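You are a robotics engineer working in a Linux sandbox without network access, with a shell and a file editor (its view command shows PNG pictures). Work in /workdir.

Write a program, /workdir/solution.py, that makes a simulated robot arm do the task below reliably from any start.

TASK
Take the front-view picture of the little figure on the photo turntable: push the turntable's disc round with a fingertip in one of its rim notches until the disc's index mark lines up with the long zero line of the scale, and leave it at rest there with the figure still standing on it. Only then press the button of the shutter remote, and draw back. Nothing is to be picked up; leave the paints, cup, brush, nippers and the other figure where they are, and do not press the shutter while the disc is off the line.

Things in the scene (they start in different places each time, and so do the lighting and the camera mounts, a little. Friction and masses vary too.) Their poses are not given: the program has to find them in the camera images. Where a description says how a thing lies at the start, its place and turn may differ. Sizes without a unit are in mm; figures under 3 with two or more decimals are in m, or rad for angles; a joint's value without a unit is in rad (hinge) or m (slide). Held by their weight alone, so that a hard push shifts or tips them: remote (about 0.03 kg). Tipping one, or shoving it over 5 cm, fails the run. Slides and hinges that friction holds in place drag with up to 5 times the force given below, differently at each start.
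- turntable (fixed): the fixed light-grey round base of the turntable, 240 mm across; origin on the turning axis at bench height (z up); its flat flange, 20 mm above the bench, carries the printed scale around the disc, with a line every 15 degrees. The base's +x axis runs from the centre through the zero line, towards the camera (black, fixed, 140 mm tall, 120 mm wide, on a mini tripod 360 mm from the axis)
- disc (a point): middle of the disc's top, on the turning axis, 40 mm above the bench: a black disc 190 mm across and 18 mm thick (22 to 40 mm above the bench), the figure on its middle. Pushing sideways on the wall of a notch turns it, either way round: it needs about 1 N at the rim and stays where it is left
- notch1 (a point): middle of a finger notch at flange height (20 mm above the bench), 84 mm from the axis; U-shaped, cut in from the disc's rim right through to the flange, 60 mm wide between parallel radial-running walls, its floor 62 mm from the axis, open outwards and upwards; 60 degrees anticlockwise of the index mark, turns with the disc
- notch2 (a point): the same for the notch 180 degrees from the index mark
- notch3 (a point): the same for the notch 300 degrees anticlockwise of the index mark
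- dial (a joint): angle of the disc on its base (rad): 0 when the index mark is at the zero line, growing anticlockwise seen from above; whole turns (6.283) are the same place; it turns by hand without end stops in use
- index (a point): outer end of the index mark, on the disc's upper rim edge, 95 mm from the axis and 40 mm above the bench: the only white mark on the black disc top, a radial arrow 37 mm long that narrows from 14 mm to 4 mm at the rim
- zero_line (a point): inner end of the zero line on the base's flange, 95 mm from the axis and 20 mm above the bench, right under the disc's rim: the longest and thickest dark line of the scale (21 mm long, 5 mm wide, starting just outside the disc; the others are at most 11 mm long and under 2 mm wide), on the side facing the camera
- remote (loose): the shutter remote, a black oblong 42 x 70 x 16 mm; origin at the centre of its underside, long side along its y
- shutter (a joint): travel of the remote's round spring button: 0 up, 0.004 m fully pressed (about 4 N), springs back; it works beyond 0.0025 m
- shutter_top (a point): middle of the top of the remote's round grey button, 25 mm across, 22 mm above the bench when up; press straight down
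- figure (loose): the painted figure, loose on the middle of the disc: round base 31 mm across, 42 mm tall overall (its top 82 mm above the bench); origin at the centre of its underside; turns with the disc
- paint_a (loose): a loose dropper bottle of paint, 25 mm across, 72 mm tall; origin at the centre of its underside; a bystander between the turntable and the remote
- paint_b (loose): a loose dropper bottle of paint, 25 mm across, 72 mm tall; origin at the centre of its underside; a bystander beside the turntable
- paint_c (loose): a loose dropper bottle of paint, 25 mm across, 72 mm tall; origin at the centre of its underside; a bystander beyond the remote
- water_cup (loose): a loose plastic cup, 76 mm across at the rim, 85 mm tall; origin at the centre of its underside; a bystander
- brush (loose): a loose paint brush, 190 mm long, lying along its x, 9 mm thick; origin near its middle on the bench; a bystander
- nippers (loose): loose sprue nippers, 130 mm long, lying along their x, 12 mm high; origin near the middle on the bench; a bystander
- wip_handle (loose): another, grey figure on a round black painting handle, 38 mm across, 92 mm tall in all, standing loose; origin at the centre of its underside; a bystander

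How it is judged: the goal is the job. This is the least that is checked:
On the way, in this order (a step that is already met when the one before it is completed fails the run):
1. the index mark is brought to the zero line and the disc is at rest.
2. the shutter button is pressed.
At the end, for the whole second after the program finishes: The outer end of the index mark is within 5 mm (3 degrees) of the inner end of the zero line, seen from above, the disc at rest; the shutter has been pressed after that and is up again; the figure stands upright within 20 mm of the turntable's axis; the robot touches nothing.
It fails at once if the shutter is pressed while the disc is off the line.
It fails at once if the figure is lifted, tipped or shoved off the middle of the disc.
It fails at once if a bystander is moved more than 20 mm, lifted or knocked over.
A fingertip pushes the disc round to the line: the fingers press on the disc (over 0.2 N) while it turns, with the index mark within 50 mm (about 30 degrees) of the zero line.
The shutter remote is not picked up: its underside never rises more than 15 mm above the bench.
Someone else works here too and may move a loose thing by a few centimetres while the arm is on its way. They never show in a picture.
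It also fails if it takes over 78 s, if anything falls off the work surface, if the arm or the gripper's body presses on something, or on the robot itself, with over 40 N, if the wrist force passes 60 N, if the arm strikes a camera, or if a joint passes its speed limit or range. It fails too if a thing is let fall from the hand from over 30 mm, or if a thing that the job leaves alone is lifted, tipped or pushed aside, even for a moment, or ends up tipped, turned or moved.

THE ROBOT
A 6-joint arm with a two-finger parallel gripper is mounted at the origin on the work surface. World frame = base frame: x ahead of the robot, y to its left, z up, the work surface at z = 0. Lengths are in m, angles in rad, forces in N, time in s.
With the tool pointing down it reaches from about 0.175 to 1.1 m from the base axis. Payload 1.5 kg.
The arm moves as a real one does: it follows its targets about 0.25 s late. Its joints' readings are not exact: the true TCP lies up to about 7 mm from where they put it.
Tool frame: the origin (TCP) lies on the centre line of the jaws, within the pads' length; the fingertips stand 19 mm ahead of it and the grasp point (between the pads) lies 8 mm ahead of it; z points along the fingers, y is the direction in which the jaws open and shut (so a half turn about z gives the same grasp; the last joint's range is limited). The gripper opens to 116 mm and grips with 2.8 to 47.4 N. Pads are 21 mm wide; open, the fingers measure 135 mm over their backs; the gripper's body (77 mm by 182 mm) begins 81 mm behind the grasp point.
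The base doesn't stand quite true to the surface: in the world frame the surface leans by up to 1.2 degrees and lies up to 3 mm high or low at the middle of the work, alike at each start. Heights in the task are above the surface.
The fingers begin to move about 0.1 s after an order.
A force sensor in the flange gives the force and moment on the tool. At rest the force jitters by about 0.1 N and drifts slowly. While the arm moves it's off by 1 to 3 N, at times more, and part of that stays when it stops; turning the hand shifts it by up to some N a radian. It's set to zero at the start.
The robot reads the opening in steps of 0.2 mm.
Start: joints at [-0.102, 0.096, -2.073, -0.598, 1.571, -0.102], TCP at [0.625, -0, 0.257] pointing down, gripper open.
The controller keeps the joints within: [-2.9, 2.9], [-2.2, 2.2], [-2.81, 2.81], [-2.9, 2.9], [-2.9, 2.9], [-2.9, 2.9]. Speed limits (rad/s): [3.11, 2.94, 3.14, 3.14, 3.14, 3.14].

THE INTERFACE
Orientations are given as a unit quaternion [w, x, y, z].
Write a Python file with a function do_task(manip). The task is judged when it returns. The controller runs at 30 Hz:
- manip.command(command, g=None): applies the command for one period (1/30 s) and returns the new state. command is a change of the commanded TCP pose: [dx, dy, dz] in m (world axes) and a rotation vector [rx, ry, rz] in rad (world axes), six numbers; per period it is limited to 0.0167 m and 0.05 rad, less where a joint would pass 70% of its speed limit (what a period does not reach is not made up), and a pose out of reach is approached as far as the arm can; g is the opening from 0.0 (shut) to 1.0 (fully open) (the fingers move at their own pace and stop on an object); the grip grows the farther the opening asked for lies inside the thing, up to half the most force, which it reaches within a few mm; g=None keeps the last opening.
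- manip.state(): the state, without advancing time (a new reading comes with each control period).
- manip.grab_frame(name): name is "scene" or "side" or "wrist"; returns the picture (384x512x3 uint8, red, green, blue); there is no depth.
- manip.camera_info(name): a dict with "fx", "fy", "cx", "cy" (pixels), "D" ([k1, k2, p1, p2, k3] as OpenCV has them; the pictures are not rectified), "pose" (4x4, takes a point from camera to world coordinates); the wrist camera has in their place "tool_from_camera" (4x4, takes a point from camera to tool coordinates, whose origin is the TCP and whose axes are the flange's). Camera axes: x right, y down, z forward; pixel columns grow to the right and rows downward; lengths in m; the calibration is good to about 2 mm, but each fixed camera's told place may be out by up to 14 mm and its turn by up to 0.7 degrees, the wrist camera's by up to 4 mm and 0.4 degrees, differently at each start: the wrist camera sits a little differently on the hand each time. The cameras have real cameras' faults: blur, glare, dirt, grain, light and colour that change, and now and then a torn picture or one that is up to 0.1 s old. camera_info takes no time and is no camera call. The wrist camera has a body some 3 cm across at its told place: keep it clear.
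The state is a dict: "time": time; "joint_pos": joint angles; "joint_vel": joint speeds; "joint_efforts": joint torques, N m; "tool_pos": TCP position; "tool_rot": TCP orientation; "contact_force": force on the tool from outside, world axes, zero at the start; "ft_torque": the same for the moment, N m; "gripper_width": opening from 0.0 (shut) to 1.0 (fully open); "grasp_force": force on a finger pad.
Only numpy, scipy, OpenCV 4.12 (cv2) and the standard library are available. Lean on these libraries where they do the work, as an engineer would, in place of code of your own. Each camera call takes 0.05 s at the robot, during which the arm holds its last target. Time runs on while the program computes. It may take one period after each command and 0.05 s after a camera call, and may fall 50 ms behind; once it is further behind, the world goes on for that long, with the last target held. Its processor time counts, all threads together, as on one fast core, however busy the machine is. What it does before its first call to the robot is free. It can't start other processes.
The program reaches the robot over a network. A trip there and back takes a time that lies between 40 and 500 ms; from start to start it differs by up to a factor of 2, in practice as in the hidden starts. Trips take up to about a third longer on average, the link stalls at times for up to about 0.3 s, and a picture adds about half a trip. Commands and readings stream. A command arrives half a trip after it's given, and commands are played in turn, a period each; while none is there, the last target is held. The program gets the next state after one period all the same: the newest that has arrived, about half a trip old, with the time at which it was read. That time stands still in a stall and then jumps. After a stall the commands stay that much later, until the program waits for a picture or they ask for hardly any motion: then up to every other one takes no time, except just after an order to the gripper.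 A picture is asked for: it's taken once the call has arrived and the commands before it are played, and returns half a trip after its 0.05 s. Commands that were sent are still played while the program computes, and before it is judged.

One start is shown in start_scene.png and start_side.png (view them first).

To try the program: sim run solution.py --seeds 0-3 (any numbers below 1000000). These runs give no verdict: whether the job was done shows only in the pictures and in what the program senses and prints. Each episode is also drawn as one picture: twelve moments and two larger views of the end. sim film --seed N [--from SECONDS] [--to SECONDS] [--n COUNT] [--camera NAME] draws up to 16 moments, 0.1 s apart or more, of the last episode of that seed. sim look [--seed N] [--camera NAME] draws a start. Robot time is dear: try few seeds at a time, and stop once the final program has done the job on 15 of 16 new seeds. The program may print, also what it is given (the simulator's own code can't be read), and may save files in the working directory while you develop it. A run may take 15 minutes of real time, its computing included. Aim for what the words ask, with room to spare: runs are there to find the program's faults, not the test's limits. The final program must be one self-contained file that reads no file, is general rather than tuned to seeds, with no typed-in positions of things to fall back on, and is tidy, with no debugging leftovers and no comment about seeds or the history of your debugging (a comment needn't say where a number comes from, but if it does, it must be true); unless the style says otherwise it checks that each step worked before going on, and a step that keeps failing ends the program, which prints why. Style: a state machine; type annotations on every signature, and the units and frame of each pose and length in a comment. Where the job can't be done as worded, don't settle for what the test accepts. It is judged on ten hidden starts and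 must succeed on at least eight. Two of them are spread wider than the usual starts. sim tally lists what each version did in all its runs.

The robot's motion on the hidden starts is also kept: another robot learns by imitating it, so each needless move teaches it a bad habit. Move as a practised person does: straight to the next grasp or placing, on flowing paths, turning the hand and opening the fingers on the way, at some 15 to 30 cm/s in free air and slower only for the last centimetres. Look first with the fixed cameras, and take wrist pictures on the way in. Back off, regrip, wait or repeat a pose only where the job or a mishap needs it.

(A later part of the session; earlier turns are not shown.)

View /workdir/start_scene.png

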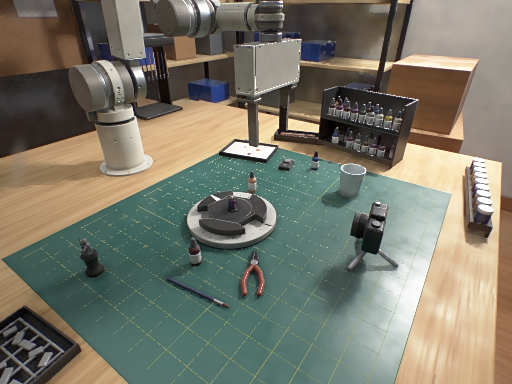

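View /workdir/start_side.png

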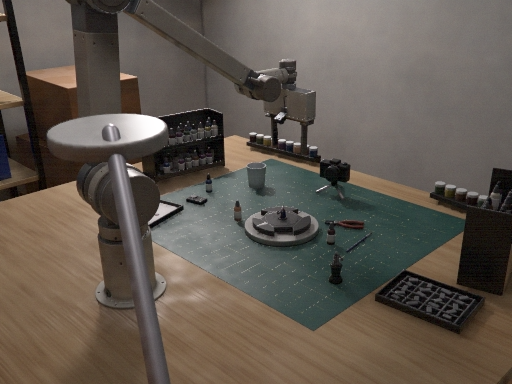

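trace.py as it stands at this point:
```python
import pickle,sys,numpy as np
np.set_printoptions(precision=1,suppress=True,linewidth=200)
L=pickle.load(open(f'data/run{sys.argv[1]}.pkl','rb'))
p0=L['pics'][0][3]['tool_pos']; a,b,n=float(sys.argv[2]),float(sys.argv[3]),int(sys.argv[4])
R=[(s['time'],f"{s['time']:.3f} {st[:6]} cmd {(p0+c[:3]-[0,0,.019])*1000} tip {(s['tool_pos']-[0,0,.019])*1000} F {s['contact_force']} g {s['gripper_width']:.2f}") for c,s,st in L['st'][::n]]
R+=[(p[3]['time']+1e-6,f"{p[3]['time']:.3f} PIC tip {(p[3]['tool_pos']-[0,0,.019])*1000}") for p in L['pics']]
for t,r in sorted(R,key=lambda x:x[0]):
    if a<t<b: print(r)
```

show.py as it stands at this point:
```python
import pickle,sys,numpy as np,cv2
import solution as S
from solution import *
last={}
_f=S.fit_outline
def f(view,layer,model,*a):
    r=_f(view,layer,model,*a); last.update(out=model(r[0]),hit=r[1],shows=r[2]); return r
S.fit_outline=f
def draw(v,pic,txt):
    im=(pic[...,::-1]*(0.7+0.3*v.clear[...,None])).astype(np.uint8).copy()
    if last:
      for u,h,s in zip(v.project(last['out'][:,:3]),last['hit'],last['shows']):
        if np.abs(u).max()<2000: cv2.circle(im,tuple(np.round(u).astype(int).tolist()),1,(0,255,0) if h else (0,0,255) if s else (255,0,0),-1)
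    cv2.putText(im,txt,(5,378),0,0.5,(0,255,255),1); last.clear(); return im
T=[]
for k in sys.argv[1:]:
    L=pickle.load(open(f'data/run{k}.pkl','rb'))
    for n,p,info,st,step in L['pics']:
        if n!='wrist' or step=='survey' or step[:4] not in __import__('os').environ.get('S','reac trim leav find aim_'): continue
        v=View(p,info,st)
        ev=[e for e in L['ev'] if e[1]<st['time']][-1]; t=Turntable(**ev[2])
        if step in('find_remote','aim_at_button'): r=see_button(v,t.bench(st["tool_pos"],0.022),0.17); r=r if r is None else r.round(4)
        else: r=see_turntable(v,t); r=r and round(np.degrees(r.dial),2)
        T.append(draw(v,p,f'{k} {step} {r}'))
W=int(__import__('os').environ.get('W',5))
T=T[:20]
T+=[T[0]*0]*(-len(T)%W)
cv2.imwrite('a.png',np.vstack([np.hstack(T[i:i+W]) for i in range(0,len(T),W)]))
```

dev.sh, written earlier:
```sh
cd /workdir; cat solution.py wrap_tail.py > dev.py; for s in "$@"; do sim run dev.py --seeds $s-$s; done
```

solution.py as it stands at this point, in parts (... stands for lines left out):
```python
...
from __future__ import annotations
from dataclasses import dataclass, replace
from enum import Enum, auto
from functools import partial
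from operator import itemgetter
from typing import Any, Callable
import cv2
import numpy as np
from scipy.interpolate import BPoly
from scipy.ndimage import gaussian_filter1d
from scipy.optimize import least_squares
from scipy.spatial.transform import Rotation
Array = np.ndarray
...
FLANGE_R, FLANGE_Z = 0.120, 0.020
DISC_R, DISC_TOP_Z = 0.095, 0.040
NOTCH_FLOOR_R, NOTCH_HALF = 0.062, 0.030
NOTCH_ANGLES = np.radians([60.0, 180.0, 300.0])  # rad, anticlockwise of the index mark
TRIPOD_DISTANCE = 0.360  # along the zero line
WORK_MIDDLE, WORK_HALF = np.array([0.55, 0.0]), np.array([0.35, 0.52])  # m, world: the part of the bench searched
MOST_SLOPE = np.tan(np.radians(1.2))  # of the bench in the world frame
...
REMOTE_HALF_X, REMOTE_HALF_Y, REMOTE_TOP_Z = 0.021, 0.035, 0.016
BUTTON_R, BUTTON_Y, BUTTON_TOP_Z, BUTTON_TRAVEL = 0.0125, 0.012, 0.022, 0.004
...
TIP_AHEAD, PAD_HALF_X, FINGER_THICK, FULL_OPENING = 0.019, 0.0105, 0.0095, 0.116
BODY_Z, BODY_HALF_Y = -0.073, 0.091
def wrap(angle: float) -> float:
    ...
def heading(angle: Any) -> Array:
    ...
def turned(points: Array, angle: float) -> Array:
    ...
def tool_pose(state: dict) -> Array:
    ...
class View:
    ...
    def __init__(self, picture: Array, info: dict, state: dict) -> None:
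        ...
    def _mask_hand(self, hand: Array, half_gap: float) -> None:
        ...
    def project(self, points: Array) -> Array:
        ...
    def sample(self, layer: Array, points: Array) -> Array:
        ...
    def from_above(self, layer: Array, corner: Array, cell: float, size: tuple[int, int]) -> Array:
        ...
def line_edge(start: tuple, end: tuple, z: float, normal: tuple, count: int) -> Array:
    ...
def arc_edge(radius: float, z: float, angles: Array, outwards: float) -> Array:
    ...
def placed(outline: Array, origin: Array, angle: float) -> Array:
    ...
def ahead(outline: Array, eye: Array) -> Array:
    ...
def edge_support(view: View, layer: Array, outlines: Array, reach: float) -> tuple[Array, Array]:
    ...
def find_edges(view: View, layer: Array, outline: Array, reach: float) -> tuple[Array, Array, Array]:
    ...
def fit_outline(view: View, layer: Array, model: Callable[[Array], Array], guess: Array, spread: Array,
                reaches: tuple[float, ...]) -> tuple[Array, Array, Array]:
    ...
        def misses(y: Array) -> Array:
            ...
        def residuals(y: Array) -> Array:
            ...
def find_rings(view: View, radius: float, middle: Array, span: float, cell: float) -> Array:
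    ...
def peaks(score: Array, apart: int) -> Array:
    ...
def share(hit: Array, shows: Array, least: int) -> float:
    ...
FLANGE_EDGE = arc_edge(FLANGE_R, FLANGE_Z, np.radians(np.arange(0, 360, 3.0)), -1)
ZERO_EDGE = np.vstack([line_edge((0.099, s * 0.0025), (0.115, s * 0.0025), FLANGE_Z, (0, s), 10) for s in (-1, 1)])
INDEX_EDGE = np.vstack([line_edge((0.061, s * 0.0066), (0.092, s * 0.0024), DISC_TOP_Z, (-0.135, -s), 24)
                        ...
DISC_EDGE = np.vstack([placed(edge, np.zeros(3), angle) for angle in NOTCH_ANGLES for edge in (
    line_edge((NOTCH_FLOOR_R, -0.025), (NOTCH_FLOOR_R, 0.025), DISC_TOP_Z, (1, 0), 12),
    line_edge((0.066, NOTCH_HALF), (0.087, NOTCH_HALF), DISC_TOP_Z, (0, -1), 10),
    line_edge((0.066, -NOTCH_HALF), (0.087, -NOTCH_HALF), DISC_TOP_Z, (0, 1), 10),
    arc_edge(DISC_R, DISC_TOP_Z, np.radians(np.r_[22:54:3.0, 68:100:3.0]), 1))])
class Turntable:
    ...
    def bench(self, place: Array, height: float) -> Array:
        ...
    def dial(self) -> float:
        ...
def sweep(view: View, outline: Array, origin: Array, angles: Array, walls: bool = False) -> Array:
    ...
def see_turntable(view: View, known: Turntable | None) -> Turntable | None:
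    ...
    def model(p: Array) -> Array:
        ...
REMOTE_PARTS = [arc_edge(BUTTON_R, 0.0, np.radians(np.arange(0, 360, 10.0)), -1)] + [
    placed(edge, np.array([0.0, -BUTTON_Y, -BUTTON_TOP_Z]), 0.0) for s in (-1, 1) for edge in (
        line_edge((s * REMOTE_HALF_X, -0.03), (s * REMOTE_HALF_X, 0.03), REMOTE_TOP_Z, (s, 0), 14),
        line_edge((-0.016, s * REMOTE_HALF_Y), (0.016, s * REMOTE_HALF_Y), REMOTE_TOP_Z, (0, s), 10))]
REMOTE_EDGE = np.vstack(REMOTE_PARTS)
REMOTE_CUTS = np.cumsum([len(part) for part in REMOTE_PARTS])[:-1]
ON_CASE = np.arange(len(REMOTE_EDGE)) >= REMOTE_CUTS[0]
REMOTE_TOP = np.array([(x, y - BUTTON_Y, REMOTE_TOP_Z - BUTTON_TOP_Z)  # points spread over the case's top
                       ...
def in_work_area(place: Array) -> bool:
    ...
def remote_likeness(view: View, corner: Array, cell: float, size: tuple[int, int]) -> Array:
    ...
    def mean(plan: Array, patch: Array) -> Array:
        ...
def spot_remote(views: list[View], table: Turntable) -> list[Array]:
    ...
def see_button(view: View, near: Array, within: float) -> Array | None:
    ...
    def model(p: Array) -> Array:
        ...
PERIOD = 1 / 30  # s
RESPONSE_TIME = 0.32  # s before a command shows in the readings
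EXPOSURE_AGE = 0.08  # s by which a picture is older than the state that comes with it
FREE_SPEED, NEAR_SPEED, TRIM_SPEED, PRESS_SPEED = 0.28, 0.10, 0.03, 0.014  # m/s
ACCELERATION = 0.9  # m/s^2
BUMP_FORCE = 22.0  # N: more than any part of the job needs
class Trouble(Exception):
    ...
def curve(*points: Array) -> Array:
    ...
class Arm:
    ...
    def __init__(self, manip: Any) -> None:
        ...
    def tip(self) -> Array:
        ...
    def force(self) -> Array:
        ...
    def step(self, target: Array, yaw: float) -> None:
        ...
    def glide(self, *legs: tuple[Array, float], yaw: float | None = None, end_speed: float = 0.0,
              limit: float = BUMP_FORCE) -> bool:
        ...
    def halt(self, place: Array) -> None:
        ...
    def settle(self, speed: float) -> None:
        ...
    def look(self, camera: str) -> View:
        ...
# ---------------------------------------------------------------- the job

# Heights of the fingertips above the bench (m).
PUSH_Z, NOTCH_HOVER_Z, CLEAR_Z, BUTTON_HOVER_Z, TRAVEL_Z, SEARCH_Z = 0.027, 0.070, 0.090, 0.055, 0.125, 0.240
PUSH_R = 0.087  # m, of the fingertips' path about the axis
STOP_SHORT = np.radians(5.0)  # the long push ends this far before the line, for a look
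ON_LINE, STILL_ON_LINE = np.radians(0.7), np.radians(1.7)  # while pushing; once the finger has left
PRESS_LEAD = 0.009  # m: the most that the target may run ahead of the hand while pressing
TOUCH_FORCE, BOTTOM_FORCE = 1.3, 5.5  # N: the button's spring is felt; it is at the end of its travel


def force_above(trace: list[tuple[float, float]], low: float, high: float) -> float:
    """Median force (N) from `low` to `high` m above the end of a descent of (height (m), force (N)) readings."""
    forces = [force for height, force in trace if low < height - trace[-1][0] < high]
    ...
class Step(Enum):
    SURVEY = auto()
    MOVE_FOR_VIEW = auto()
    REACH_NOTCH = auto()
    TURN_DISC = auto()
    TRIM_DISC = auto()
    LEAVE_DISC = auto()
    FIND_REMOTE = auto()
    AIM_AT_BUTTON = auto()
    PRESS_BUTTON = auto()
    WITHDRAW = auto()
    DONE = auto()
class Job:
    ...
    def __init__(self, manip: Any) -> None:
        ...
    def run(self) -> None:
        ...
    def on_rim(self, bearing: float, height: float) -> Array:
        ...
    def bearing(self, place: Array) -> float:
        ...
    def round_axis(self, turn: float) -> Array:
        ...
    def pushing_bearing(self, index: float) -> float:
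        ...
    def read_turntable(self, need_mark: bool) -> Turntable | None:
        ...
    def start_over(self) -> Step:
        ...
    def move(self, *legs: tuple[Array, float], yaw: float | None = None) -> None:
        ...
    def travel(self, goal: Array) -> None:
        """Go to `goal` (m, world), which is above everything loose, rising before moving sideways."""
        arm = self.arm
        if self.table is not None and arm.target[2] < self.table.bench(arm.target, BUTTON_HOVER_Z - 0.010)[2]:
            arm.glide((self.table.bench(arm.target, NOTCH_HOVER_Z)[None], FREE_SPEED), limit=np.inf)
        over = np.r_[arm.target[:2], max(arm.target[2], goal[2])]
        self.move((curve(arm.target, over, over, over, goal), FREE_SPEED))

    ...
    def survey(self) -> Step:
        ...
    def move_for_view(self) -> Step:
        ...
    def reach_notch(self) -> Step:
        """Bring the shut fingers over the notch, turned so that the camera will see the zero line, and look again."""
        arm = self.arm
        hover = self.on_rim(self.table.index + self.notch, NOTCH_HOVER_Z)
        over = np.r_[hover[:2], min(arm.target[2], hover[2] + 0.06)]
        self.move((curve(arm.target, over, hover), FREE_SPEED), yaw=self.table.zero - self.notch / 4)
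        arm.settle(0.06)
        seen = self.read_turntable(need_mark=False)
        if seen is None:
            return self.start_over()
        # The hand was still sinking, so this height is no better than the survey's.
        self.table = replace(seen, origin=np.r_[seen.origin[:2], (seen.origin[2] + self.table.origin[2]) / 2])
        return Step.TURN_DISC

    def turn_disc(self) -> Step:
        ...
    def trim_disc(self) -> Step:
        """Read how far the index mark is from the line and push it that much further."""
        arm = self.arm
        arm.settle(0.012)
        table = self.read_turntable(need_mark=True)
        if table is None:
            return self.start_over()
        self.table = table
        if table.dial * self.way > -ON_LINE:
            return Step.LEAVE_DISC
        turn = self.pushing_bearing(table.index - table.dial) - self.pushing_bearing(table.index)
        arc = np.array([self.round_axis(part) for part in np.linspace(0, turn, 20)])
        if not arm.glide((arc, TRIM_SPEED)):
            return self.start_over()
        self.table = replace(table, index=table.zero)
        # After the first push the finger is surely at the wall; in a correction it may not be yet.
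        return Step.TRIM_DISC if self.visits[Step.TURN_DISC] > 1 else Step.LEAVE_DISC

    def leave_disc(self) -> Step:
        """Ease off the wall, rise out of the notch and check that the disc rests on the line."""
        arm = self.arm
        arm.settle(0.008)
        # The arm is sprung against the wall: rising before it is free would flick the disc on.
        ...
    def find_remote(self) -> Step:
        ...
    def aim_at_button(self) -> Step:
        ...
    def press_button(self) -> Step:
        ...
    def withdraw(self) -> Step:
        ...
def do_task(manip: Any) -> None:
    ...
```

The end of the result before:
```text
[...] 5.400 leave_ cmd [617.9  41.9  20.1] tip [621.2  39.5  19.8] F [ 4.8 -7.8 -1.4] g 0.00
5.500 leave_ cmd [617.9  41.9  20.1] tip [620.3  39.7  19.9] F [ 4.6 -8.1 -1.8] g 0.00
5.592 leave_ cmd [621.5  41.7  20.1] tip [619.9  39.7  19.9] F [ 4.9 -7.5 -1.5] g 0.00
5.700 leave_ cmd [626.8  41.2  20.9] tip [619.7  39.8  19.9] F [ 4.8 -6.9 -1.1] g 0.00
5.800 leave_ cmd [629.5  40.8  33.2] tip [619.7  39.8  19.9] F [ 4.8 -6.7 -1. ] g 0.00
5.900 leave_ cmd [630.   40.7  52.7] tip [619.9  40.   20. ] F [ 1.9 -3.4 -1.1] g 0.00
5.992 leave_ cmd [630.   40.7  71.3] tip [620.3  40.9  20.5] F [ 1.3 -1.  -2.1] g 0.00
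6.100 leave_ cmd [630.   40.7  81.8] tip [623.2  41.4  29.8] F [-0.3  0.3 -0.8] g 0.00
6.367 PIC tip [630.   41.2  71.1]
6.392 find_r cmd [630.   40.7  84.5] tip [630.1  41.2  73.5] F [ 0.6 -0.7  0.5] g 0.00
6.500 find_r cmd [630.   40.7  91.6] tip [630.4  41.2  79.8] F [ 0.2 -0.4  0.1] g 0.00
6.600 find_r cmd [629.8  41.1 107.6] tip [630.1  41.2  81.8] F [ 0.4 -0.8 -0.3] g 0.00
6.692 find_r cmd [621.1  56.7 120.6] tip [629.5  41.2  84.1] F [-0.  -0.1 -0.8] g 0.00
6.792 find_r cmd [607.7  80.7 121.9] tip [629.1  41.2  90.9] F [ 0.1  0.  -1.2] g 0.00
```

```bash
cd /workdir; python3 trace.py 16 5.6 8.3 2; S="trim leav" W=4 python3 show.py 15 16; python3 -c "
import cv2;a=cv2.imread('/workdir/a.png');cv2.imwrite('/workdir/a.png',a[:768])"
```

View /workdir/a.png

```text
5.658 turn_d cmd [552.3  48.9  23.4] tip [510.3  51.   24.5] F [-2.6 -5.2 -0.5] g 0.00
5.725 turn_d cmd [558.5  46.6  23.3] tip [516.6  51.7  24.5] F [-2.5 -5.  -0.2] g 0.00
5.792 turn_d cmd [563.6  44.3  23.3] tip [522.9  51.9  24.4] F [-3.3 -4.3 -0.6] g 0.00
5.850 turn_d cmd [565.4  43.4  23.3] tip [528.5  51.8  24.4] F [-3.1 -4.   0.2] g 0.00
5.925 trim_d cmd [565.4  43.4  23.3] tip [535.6  51.7  24.3] F [-3.3 -2.2  0.1] g 0.00
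5.992 trim_d cmd [565.4  43.4  23.3] tip [542.4  51.6  24.2] F [-3.8 -2.5 -0.7] g 0.00
6.058 trim_d cmd [565.4  43.4  23.3] tip [549.2  50.9  24.2] F [-4.9 -3.1 -0.1] g 0.00
6.125 trim_d cmd [565.4  43.4  23.3] tip [555.   49.4  24.1] F [-4.3 -2.7 -0.8] g 0.00
6.183 trim_d cmd [565.4  43.4  23.3] tip [558.3  48.2  24.1] F [-4.5 -2.5 -0.3] g 0.00
6.258 trim_d cmd [565.4  43.4  23.3] tip [560.7  47.3  24. ] F [-4.3 -2.   0.1] g 0.00
6.325 trim_d cmd [565.4  43.4  23.3] tip [561.8  46.9  23.9] F [-4.2 -2.6  0.3] g 0.00
6.383 trim_d cmd [565.4  43.4  23.3] tip [562.4  46.7  23.9] F [-4.7 -2.5  0. ] g 0.00
6.667 PIC tip [563.6  46.2  23.9]
6.733 trim_d cmd [566.7  42.8  23.3] tip [563.8  46.1  23.9] F [-4.7 -2.5  0.1] g 0.00
6.800 trim_d cmd [568.4  41.8  23.3] tip [563.9  46.   23.9] F [-4.3 -2.1  0.1] g 0.00
6.867 trim_d cmd [570.   40.8  23.3] tip [564.2  45.7  23.9] F [-4.3 -1.6 -0.5] g 0.00
6.925 leave_ cmd [570.4  40.6  23.3] tip [564.7  45.3  24. ] F [-4.  -1.2 -1.2] g 0.00
7.000 leave_ cmd [570.4  40.6  23.3] tip [565.6  44.6  24. ] F [-3.8 -0.6 -1.2] g 0.00
7.067 leave_ cmd [570.4  40.6  23.3] tip [566.7  43.7  24. ] F [-3.8 -0.5 -1.2] g 0.00
7.133 leave_ cmd [570.4  40.6  23.3] tip [567.9  42.7  24. ] F [-3.8 -0.6 -1.4] g 0.00
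7.200 leave_ cmd [570.4  40.6  23.3] tip [569.   41.9  24. ] F [-4.4 -1.1 -1.3] g 0.00
7.258 leave_ cmd [570.4  40.6  23.3] tip [569.6  41.3  23.9] F [-3.8 -1.  -1.2] g 0.00
7.333 leave_ cmd [570.4  40.6  23.3] tip [570.1  40.9  23.9] F [-4.1 -0.7 -1.4] g 0.00
7.400 leave_ cmd [568.8  41.5  23.3] tip [570.3  40.7  23.9] F [-4.  -0.8 -1.5] g 0.00
7.467 leave_ cmd [565.9  43.1  23.3] tip [570.4  40.7  23.9] F [-4.1 -0.8 -1.6] g 0.00
7.533 leave_ cmd [562.6  44.8  24. ] tip [570.5  40.6  24. ] F [-4.2 -0.9 -1.6] g 0.00
7.600 leave_ cmd [560.5  45.8  30.7] tip [570.5  40.6  24. ] F [-4.1 -0.8 -1.5] g 0.00
7.667 leave_ cmd [559.9  46.1  41.9] tip [570.5  40.6  24. ] F [-4.1 -0.9 -1.3] g 0.00
7.733 leave_ cmd [559.6  46.2  55.3] tip [570.5  40.6  24. ] F [-4.1 -0.9 -1.2] g 0.00
7.800 leave_ cmd [559.6  46.2  68.3] tip [570.4  40.7  24.2] F [-0.8  1.4 -1.2] g 0.00
7.867 leave_ cmd [559.6  46.2  78.3] tip [569.7  40.8  26.7] F [ 0.4  0.3 -0.2] g 0.00
7.925 leave_ cmd [559.6  46.2  84.3] tip [567.8  41.5  31. ] F [ 0.1 -0.3  0.1] g 0.00
8.000 leave_ cmd [559.6  46.2  86.3] tip [564.6  42.7  39.4] F [-0.4  0.1 -1.8] g 0.00
8.267 PIC tip [563.7  44.4  77.2]
```

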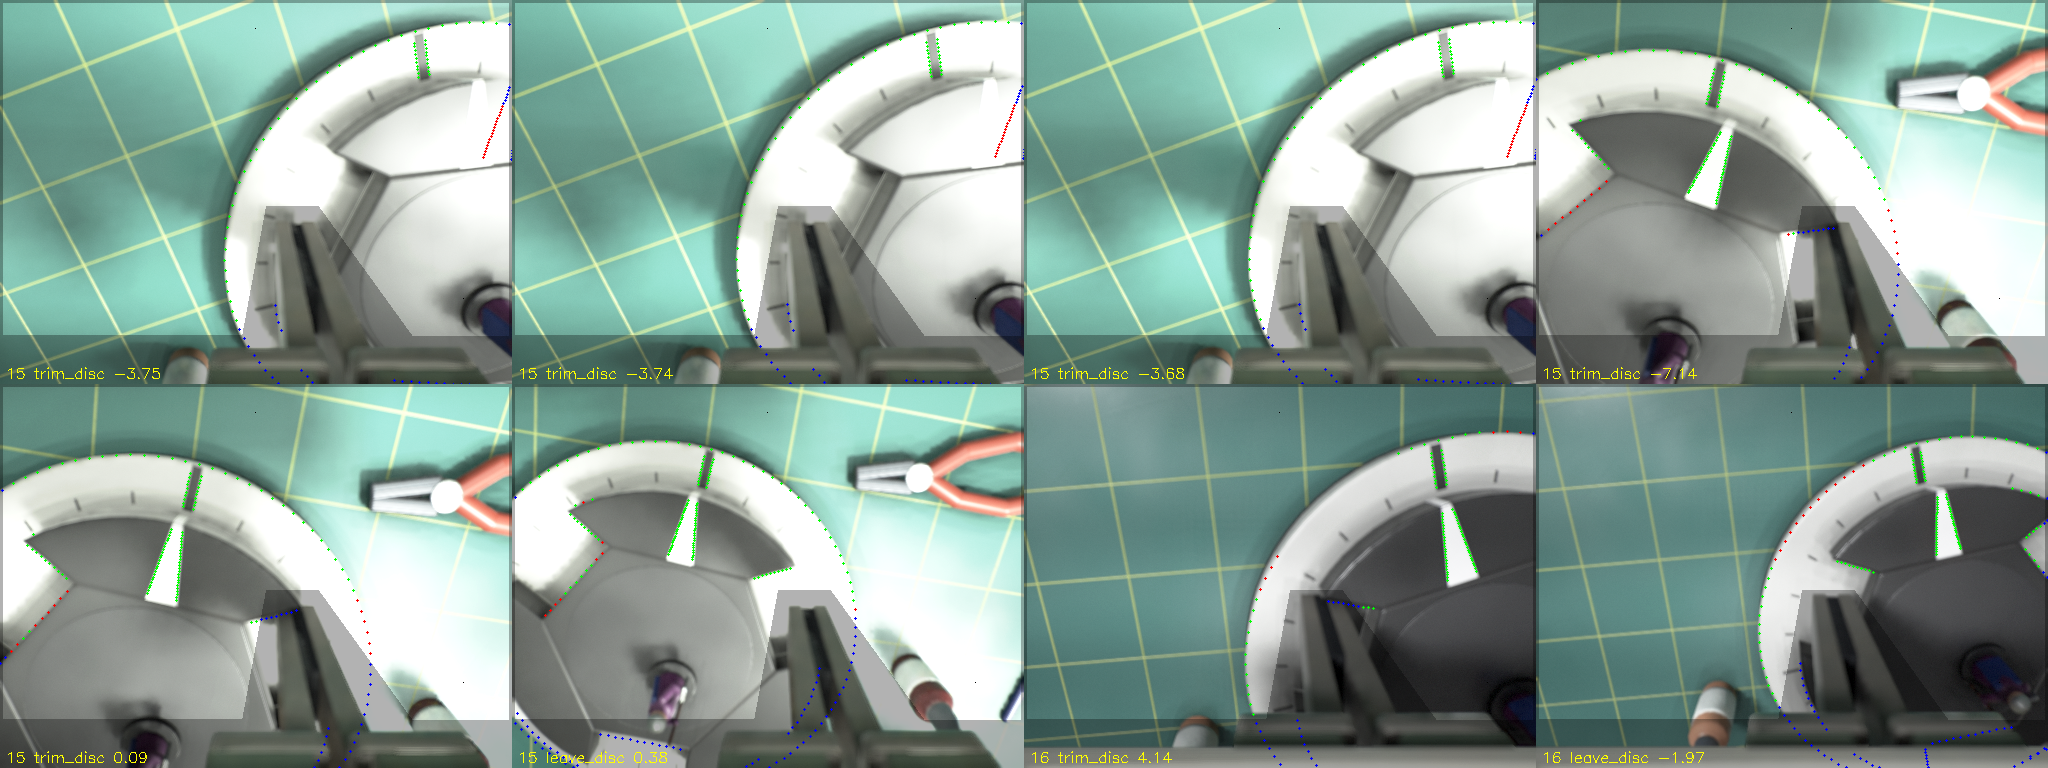

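```bash
cd /workdir; python3 - <<'E'
s=open('solution.py').read()
def rep(a,b):
    global s
    assert s.count(a)==1,a
    s=s.replace(a,b)
rep("""        turn = self.pushing_bearing(table.index - table.dial) - self.pushing_bearing(table.index)
        arc = np.array([self.round_axis(part) for part in np.linspace(0, turn, 20)])
        if not arm.glide((arc, TRIM_SPEED)):
            return self.start_over()
""","""        turn = self.pushing_bearing(table.index - table.dial) - self.pushing_bearing(table.index)
        goal = self.bearing(arm.tip) + turn
        turn = wrap(goal - self.bearing(arm.target))
        for _ in range(3):
            arc = np.array([self.round_axis(part) for part in np.linspace(0, turn, 20)])
            if not arm.glide((arc, TRIM_SPEED)):
                return self.start_over()
            arm.settle(0.008)
            # A stiff disc holds the hand back from its target: make up what is left.
            turn = wrap(goal - self.bearing(arm.tip))
            if turn * self.way < MAKE_UP:
                break
""")
rep("""        arm = self.arm
        arm.settle(0.008)
        # The arm""","""        arm = self.arm
        # The arm""")
rep("PRESS_LEAD = ","MAKE_UP = np.radians(1.1)  # less than this is left to the hand, which is still creeping up to its target\nPRESS_LEAD = ")
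rep("self.notch / 4","self.notch / 3")
open('solution.py','w').write(s)
E
bash dev.sh 1005 6 1001 0 | grep -e seed -e trim -e leave | grep -v drawn
```

```text
seed 1005: ran (16.58 s, 0.17 s of it while the program computed)
     7.62 trim_disc -> LEAVE_DISC o [524.3 -34.   -7. ] zero 9.4 dial 3.01 11 sl [0.005 0.02 ] 
     8.54 leave_disc -> FIND_REMOTE o [524.2 -34.2  -3.8] zero 9.5 dial -0.31 11 sl [0.005 0.02 ] 
seed 6: ran (14.6 s, 0.23 s of it while the program computed)
     6.18 trim_disc -> LEAVE_DISC o [536.2  47.   -4.5] zero -11.6 dial 7.08 11 sl [-0.009  0.019] 
     7.07 leave_disc -> FIND_REMOTE o [535.9  46.6  -2.4] zero -11.1 dial -0.13 11 sl [-0.009  0.019] 
seed 1001: ran (14.02 s, 0.19 s of it while the program computed)
     5.94 trim_disc -> LEAVE_DISC o [615.3 -45.3  -7.8] zero 15.0 dial -6.42 11 sl [-0.006  0.02 ] 
     6.80 leave_disc -> FIND_REMOTE o [614.7 -45.4  -8.4] zero 15.1 dial 0.93 11 sl [-0.006  0.02 ] 
seed 0: ran (15.72 s, 0.11 s of it while the program computed)
     7.03 trim_disc -> LEAVE_DISC o [526.4 -98.7  -8.5] zero 19.1 dial 7.66 11 sl [-0.003  0.021] 
     7.97 leave_disc -> FIND_REMOTE o [526.5 -98.6  -5.9] zero 19.3 dial -0.57 11 sl [-0.003  0.021]
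```

```bash
cd /workdir; sed -i 's/# less than this is left to the hand, which is still creeping up to its target/# a smaller shortfall of the fingertips is not worth another push/' solution.py; sim run solution.py --seeds 2000-2007 | grep -v -e printed -e drawn; sim run solution.py --seeds 2008-2015 | grep -v -e printed -e drawn; ls pics | tail -20
```

```text
seed 2000: ran (16.63 s, 0.19 s of it while the program computed)
  peaks (forces smoothed over 0.04 s; joint_speed as a share of its limit): {'wrist_N': 12.39, 'joint_speed': 0.17}
    Shutter pressed with the index mark -0.2 degrees from the zero line.
seed 2001: ran (15.77 s, 0.17 s of it while the program computed)
  peaks (forces smoothed over 0.04 s; joint_speed as a share of its limit): {'wrist_N': 15.27, 'joint_speed': 0.17}
    Shutter pressed with the index mark -0.6 degrees from the zero line.
seed 2002: ran (15.88 s, 0.25 s of it while the program computed)
  peaks (forces smoothed over 0.04 s; joint_speed as a share of its limit): {'wrist_N': 17.2, 'joint_speed': 0.26}
    Shutter pressed with the index mark -0.6 degrees from the zero line.
seed 2003: ran (16.09 s, 0.2 s of it while the program computed)
  peaks (forces smoothed over 0.04 s; joint_speed as a share of its limit): {'wrist_N': 14.06, 'joint_speed': 0.21}
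    Shutter pressed with the index mark +0.2 degrees from the zero line.
seed 2004: ran (16.78 s, 0.29 s of it while the program computed)
  peaks (forces smoothed over 0.04 s; joint_speed as a share of its limit): {'wrist_N': 9.51, 'joint_speed': 0.17}
    Shutter pressed with the index mark -0.2 degrees from the zero line.
seed 2005: ran (13.97 s, 0.19 s of it while the program computed)
  peaks (forces smoothed over 0.04 s; joint_speed as a share of its limit): {'wrist_N': 9.76, 'joint_speed': 0.18}
    Shutter pressed with the index mark -0.3 degrees from the zero line.
seed 2006: ran (18.23 s, 0.34 s of it while the program computed)
  peaks (forces smoothed over 0.04 s; joint_speed as a share of its limit): {'wrist_N': 8.14, 'joint_speed': 0.21}
    Shutter pressed with the index mark +0.6 degrees from the zero line.
seed 2007: ran (14.13 s, 0.17 s of it while the program computed)
  peaks (forces smoothed over 0.04 s; joint_speed as a share of its limit): {'wrist_N': 9.05, 'joint_speed': 0.21}
    Shutter pressed with the index mark +0.2 degrees from the zero line.
8 run
seed 2008: ran (16.62 s, 0.17 s of it while the program computed)
  peaks (forces smoothed over 0.04 s; joint_speed as a share of its limit): {'wrist_N': 11.71, 'joint_speed': 0.3}
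    Shutter pressed with the index mark -0.1 degrees from the zero line.
seed 2009: ran (15.5 s, 0.17 s of it while the program computed)
  peaks (forces smoothed over 0.04 s; joint_speed as a share of its limit): {'wrist_N': 9.3, 'joint_speed': 0.19}
    Shutter pressed with the index mark +0.0 degrees from the zero line.
seed 2010: ran (14.52 s, 0.12 s of it while the program computed)
  peaks (forces smoothed over 0.04 s; joint_speed as a share of its limit): {'wrist_N': 12.35, 'joint_speed': 0.29}
    Shutter pressed with the index mark +0.2 degrees from the zero line.
seed 2011: ran (21.47 s, 0.41 s of it while the program computed)
  peaks (forces smoothed over 0.04 s; joint_speed as a share of its limit): {'wrist_N': 12.86, 'joint_speed': 0.27}
    Shutter pressed with the index mark +1.0 degrees from the zero line.
seed 2012: ran (14.67 s, 0.12 s of it while the program computed)
  peaks (forces smoothed over 0.04 s; joint_speed as a share of its limit): {'wrist_N': 9.33, 'joint_speed': 0.19}
    Shutter pressed with the index mark +0.4 degrees from the zero line.
seed 2013: ran (14.77 s, 0.12 s of it while the program computed)
  peaks (forces smoothed over 0.04 s; joint_speed as a share of its limit): {'wrist_N': 9.72, 'joint_speed': 0.17}
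    Shutter pressed with the index mark -0.4 degrees from the zero line.
seed 2014: ran (15.03 s, 0.16 s of it while the program computed)
  peaks (forces smoothed over 0.04 s; joint_speed as a share of its limit): {'wrist_N': 18.58, 'joint_speed': 0.26}
    Shutter pressed with the index mark -0.1 degrees from the zero line.
seed 2015: ran (15.45 s, 0.17 s of it while the program computed)
  peaks (forces smoothed over 0.04 s; joint_speed as a share of its limit): {'wrist_N': 14.12, 'joint_speed': 0.22}
    Shutter pressed with the index mark +0.2 degrees from the zero line.
8 run
film_94_2010.png
film_94_2011.png
film_94_2012.png
film_94_2013.png
film_94_2014.png
film_94_2015.png
look_1.png
look_10.png
look_11.png
look_12.png
look_13.png
look_14.png
look_2.png
look_3.png
look_4.png
look_5.png
look_6.png
look_7.png
look_8.png
look_9.png
```

```bash
cd /workdir; python3 - <<'E'
import cv2,glob,numpy as np
T=[];U=[]
for s in range(2000,2016):
    a=cv2.imread(glob.glob(f'pics/film_*_{s}.png')[0])
    st,en=a[60:225,0:300],a[510:675,900:1200]
    d=np.dstack([cv2.cvtColor(x,cv2.COLOR_BGR2GRAY) for x in (st,st,en)])
    T.append(cv2.resize(d,None,fx=1.6,fy=1.6,interpolation=cv2.INTER_CUBIC))
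    u=cv2.resize(a[840:1010,770:1070],(480,272),interpolation=cv2.INTER_CUBIC); cv2.putText(u,str(s),(3,15),0,.5,(0,255,255)); U.append(u)
for n,X in(('a',T),('b',U)): cv2.imwrite(n+'.png',np.vstack([np.hstack(X[i:i+4]) for i in range(0,16,4)]))
E
sim film --seed 2011 --from 0 --to 20 --n 16 --camera wrist; sim film --seed 2006 --from 4 --to 17 --n 16 --camera wrist
```

View /workdir/a.png

View /workdir/b.png

```text
picture: /workdir/pics/part_0_2011.png
picture: /workdir/pics/part_1_2006.png
```

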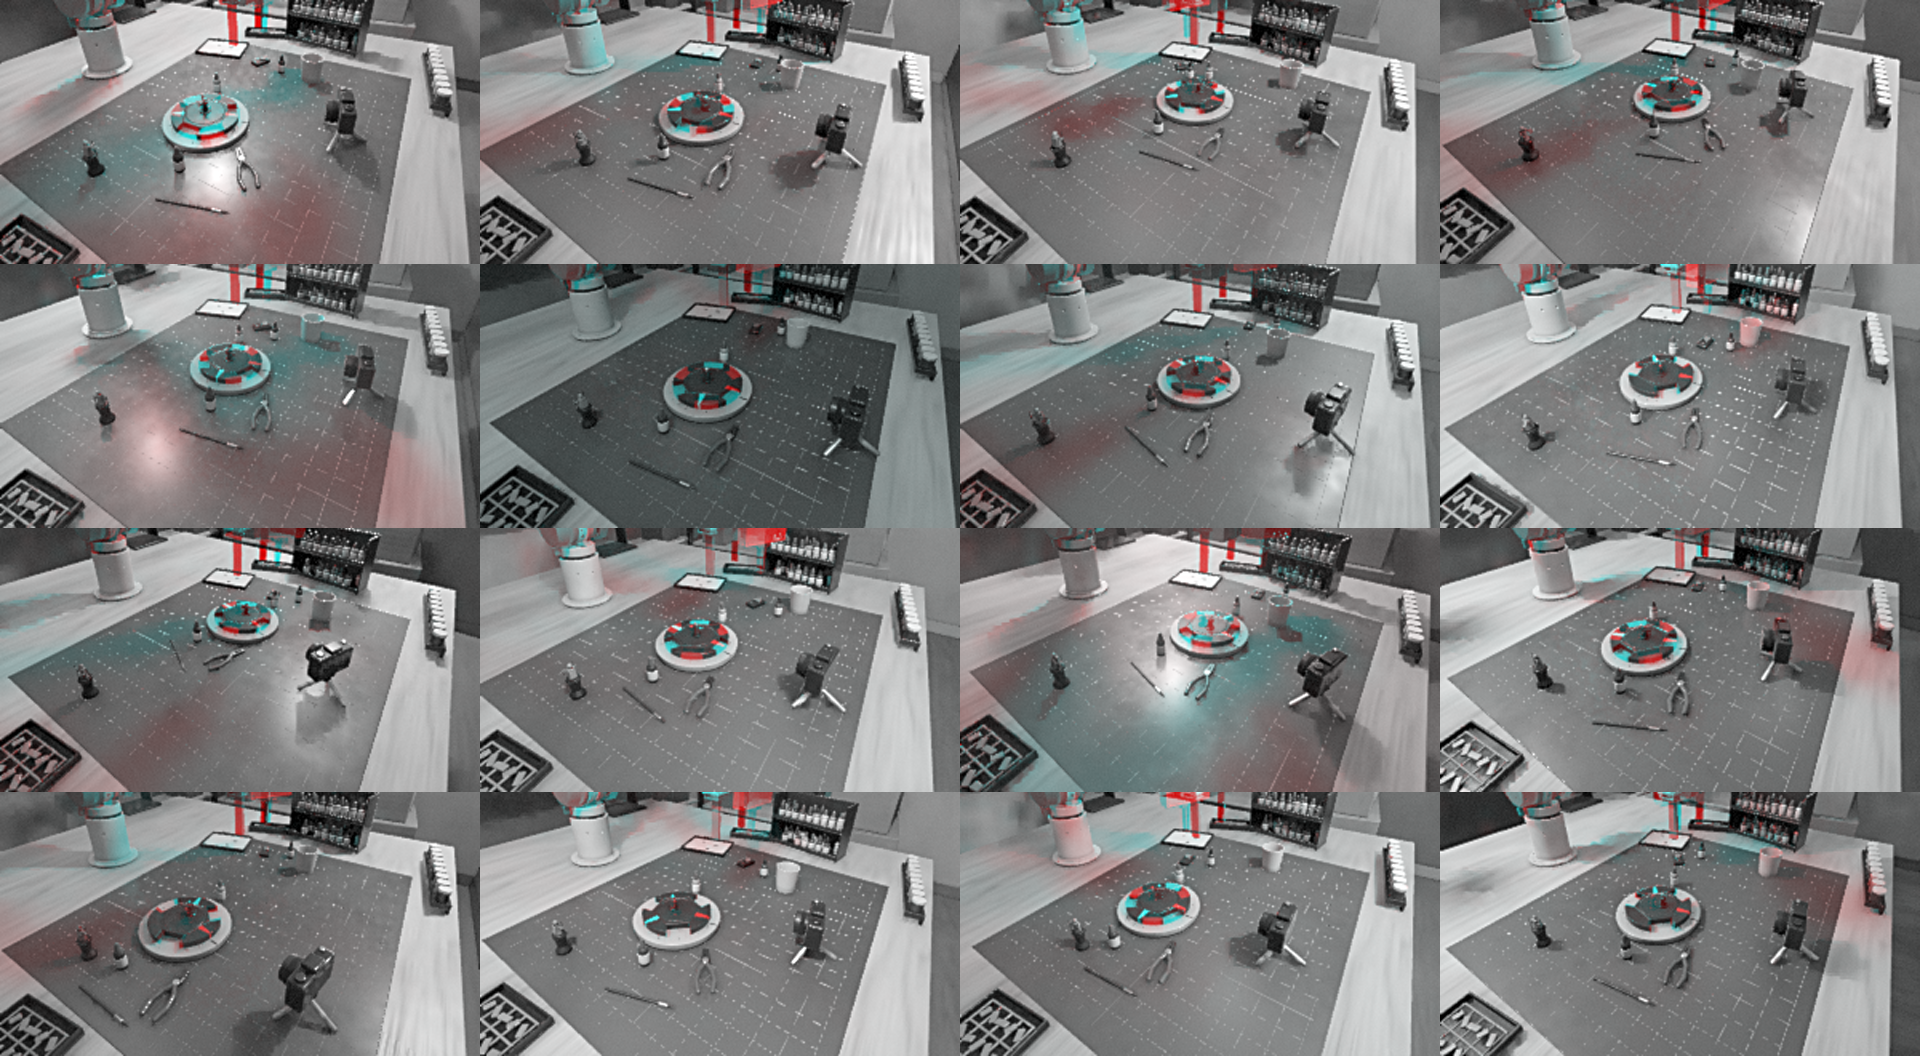

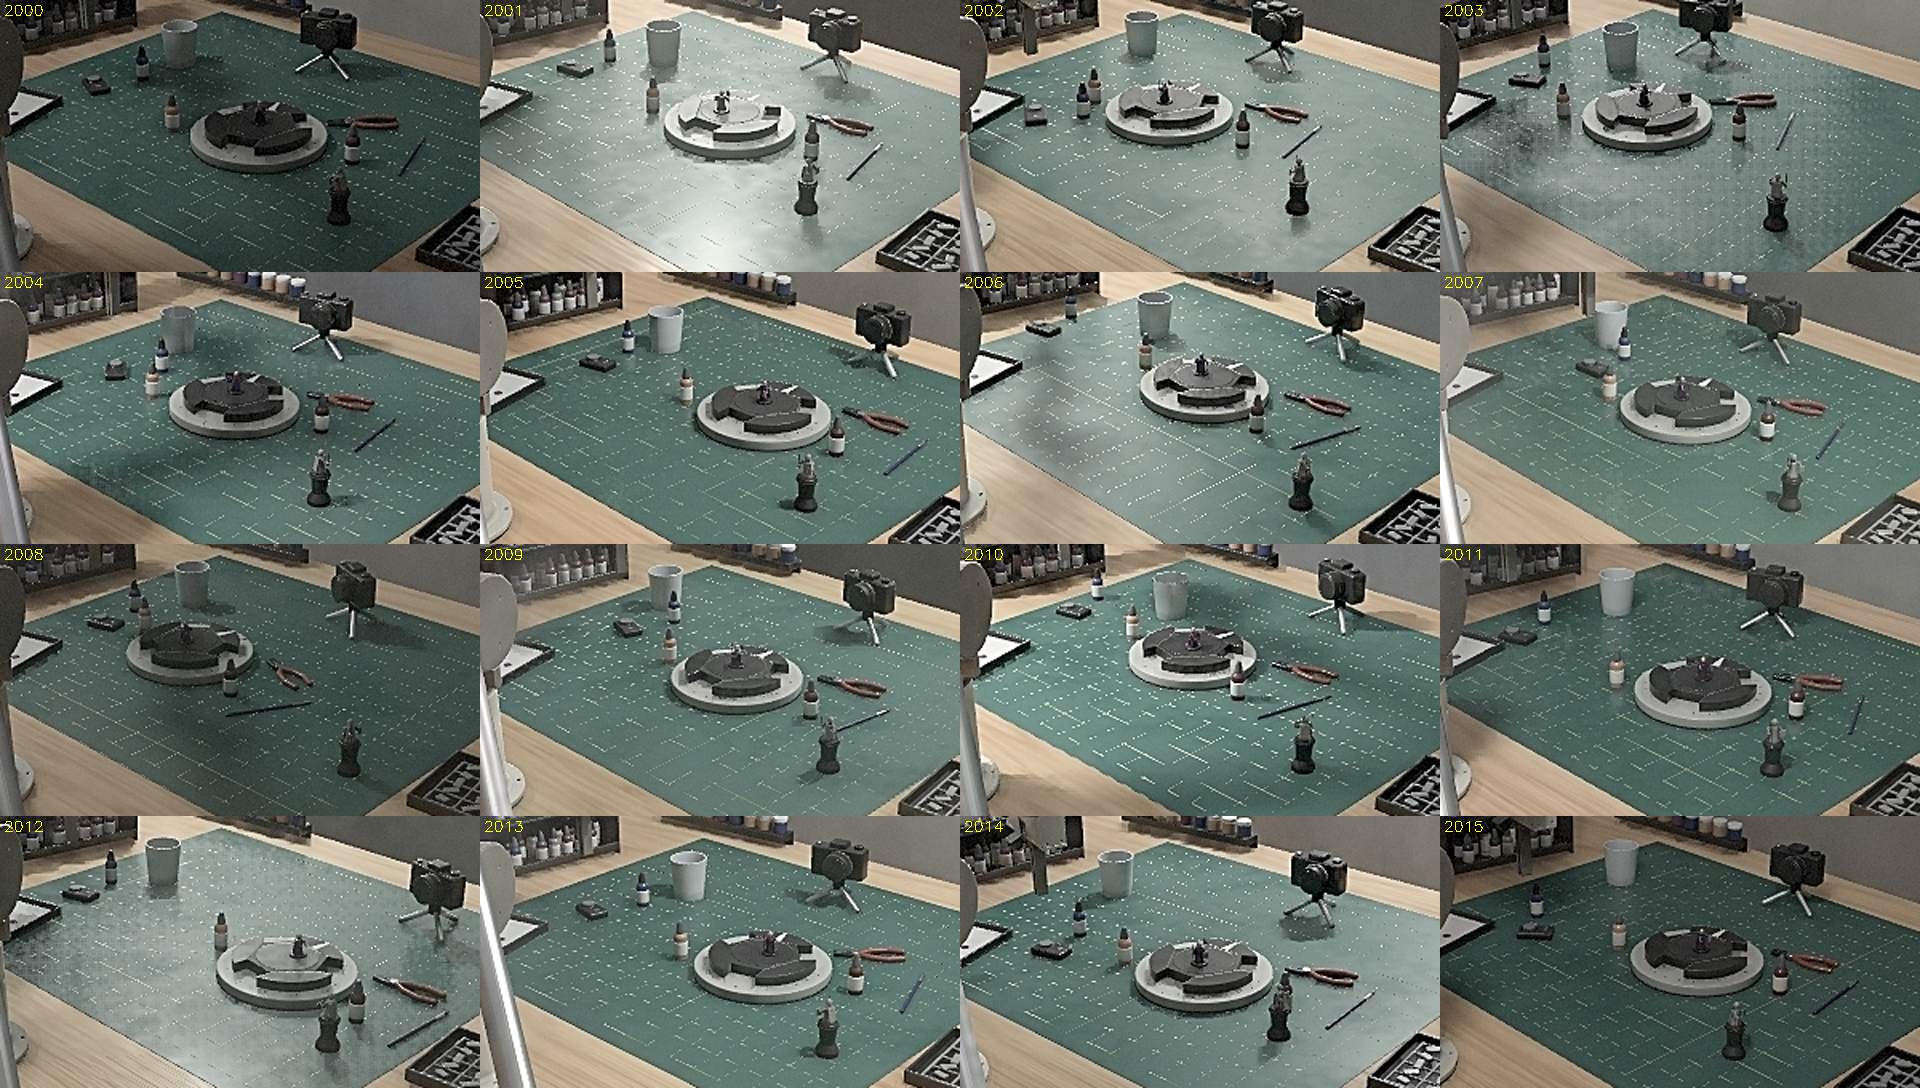

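View /workdir/pics/part_0_2011.png

View /workdir/pics/part_1_2006.png

```bash
cd /workdir; sim tally | tail -8; grep -n -i -e seed -e debug -e DBG -e 'open(' -e lambda solution.py; python3 - <<'E'
import ast
t=ast.parse(open('solution.py').read())
print([f.name for f in ast.walk(t) if isinstance(f,ast.FunctionDef) and (f.returns is None or any(a.annotation is None and a.arg!='self' for a in f.args.args+f.args.kwonlyargs))])
n=[x.id for x in ast.walk(t) if isinstance(x,ast.Name)]
print([k for k in set(n) if n.count(k)==1 and k.isupper()])
E
```

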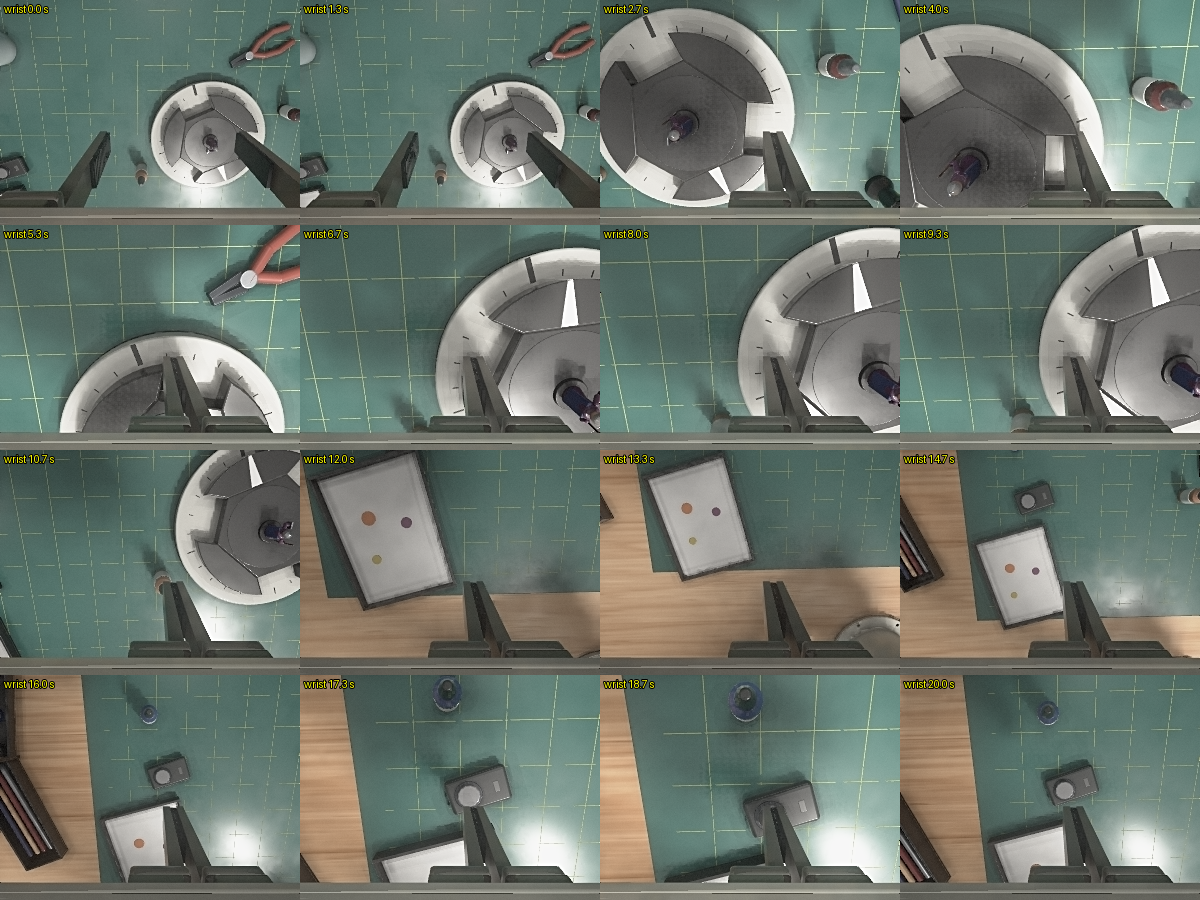

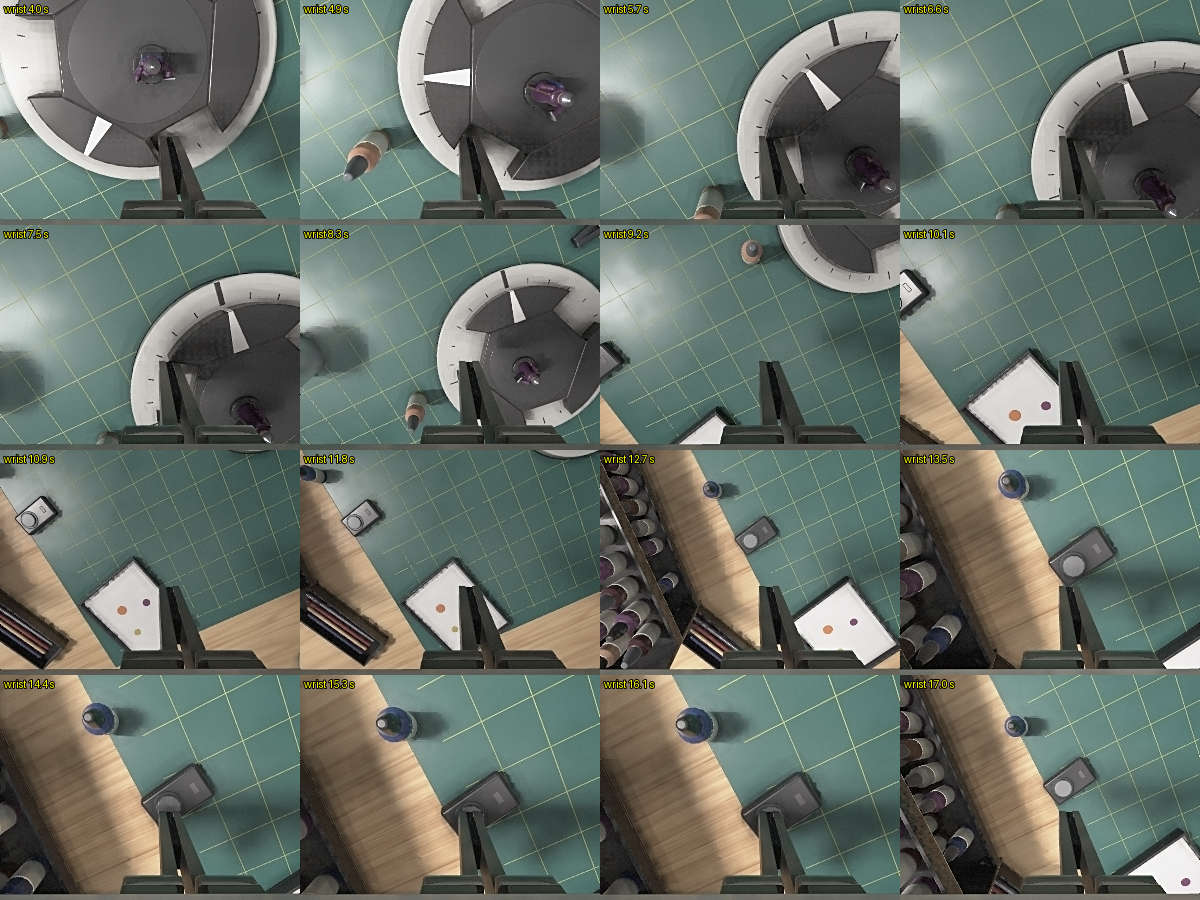

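```text
version 7, dev.py: 5 runs, on seeds 6,9,36,41,43; peak wrist force 14 N, highest fall 0 mm, largest shift of a thing to be left alone 0 mm
version 8, dev.py: 1 runs, on seeds 22; peak wrist force 10 N, highest fall 0 mm, largest shift of a thing to be left alone 0 mm
version 9, dev.py: 1 runs, on seeds 10; peak wrist force 26 N, highest fall 0 mm, largest shift of a thing to be left alone 0 mm
version 10, solution.py: 8 runs, on seeds 1000-1007; peak wrist force 25 N, highest fall 0 mm, largest shift of a thing to be left alone 0 mm
version 11, dev.py: 3 runs, on seeds 1001,1004-1005; peak wrist force 25 N, highest fall 0 mm, largest shift of a thing to be left alone 0 mm
version 12, dev.py: 3 runs, on seeds 1001,1004-1005; peak wrist force 13 N, highest fall 0 mm, largest shift of a thing to be left alone 0 mm
version 13, dev.py: 4 runs, on seeds 0,6,1001,1005; peak wrist force 11 N, highest fall 0 mm, largest shift of a thing to be left alone 0 mm
version 14, solution.py as it stands: 16 runs, on seeds 2000-2015; peak wrist force 19 N, highest fall 0 mm, largest shift of a thing to be left alone 0 mm
[]
['FIND_REMOTE', 'WITHDRAW', 'SURVEY', 'LEAVE_DISC', 'MOVE_FOR_VIEW', 'PRESS_BUTTON', 'DONE', 'TRIM_DISC', 'AIM_AT_BUTTON', 'TURN_DISC', 'REACH_NOTCH']
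```

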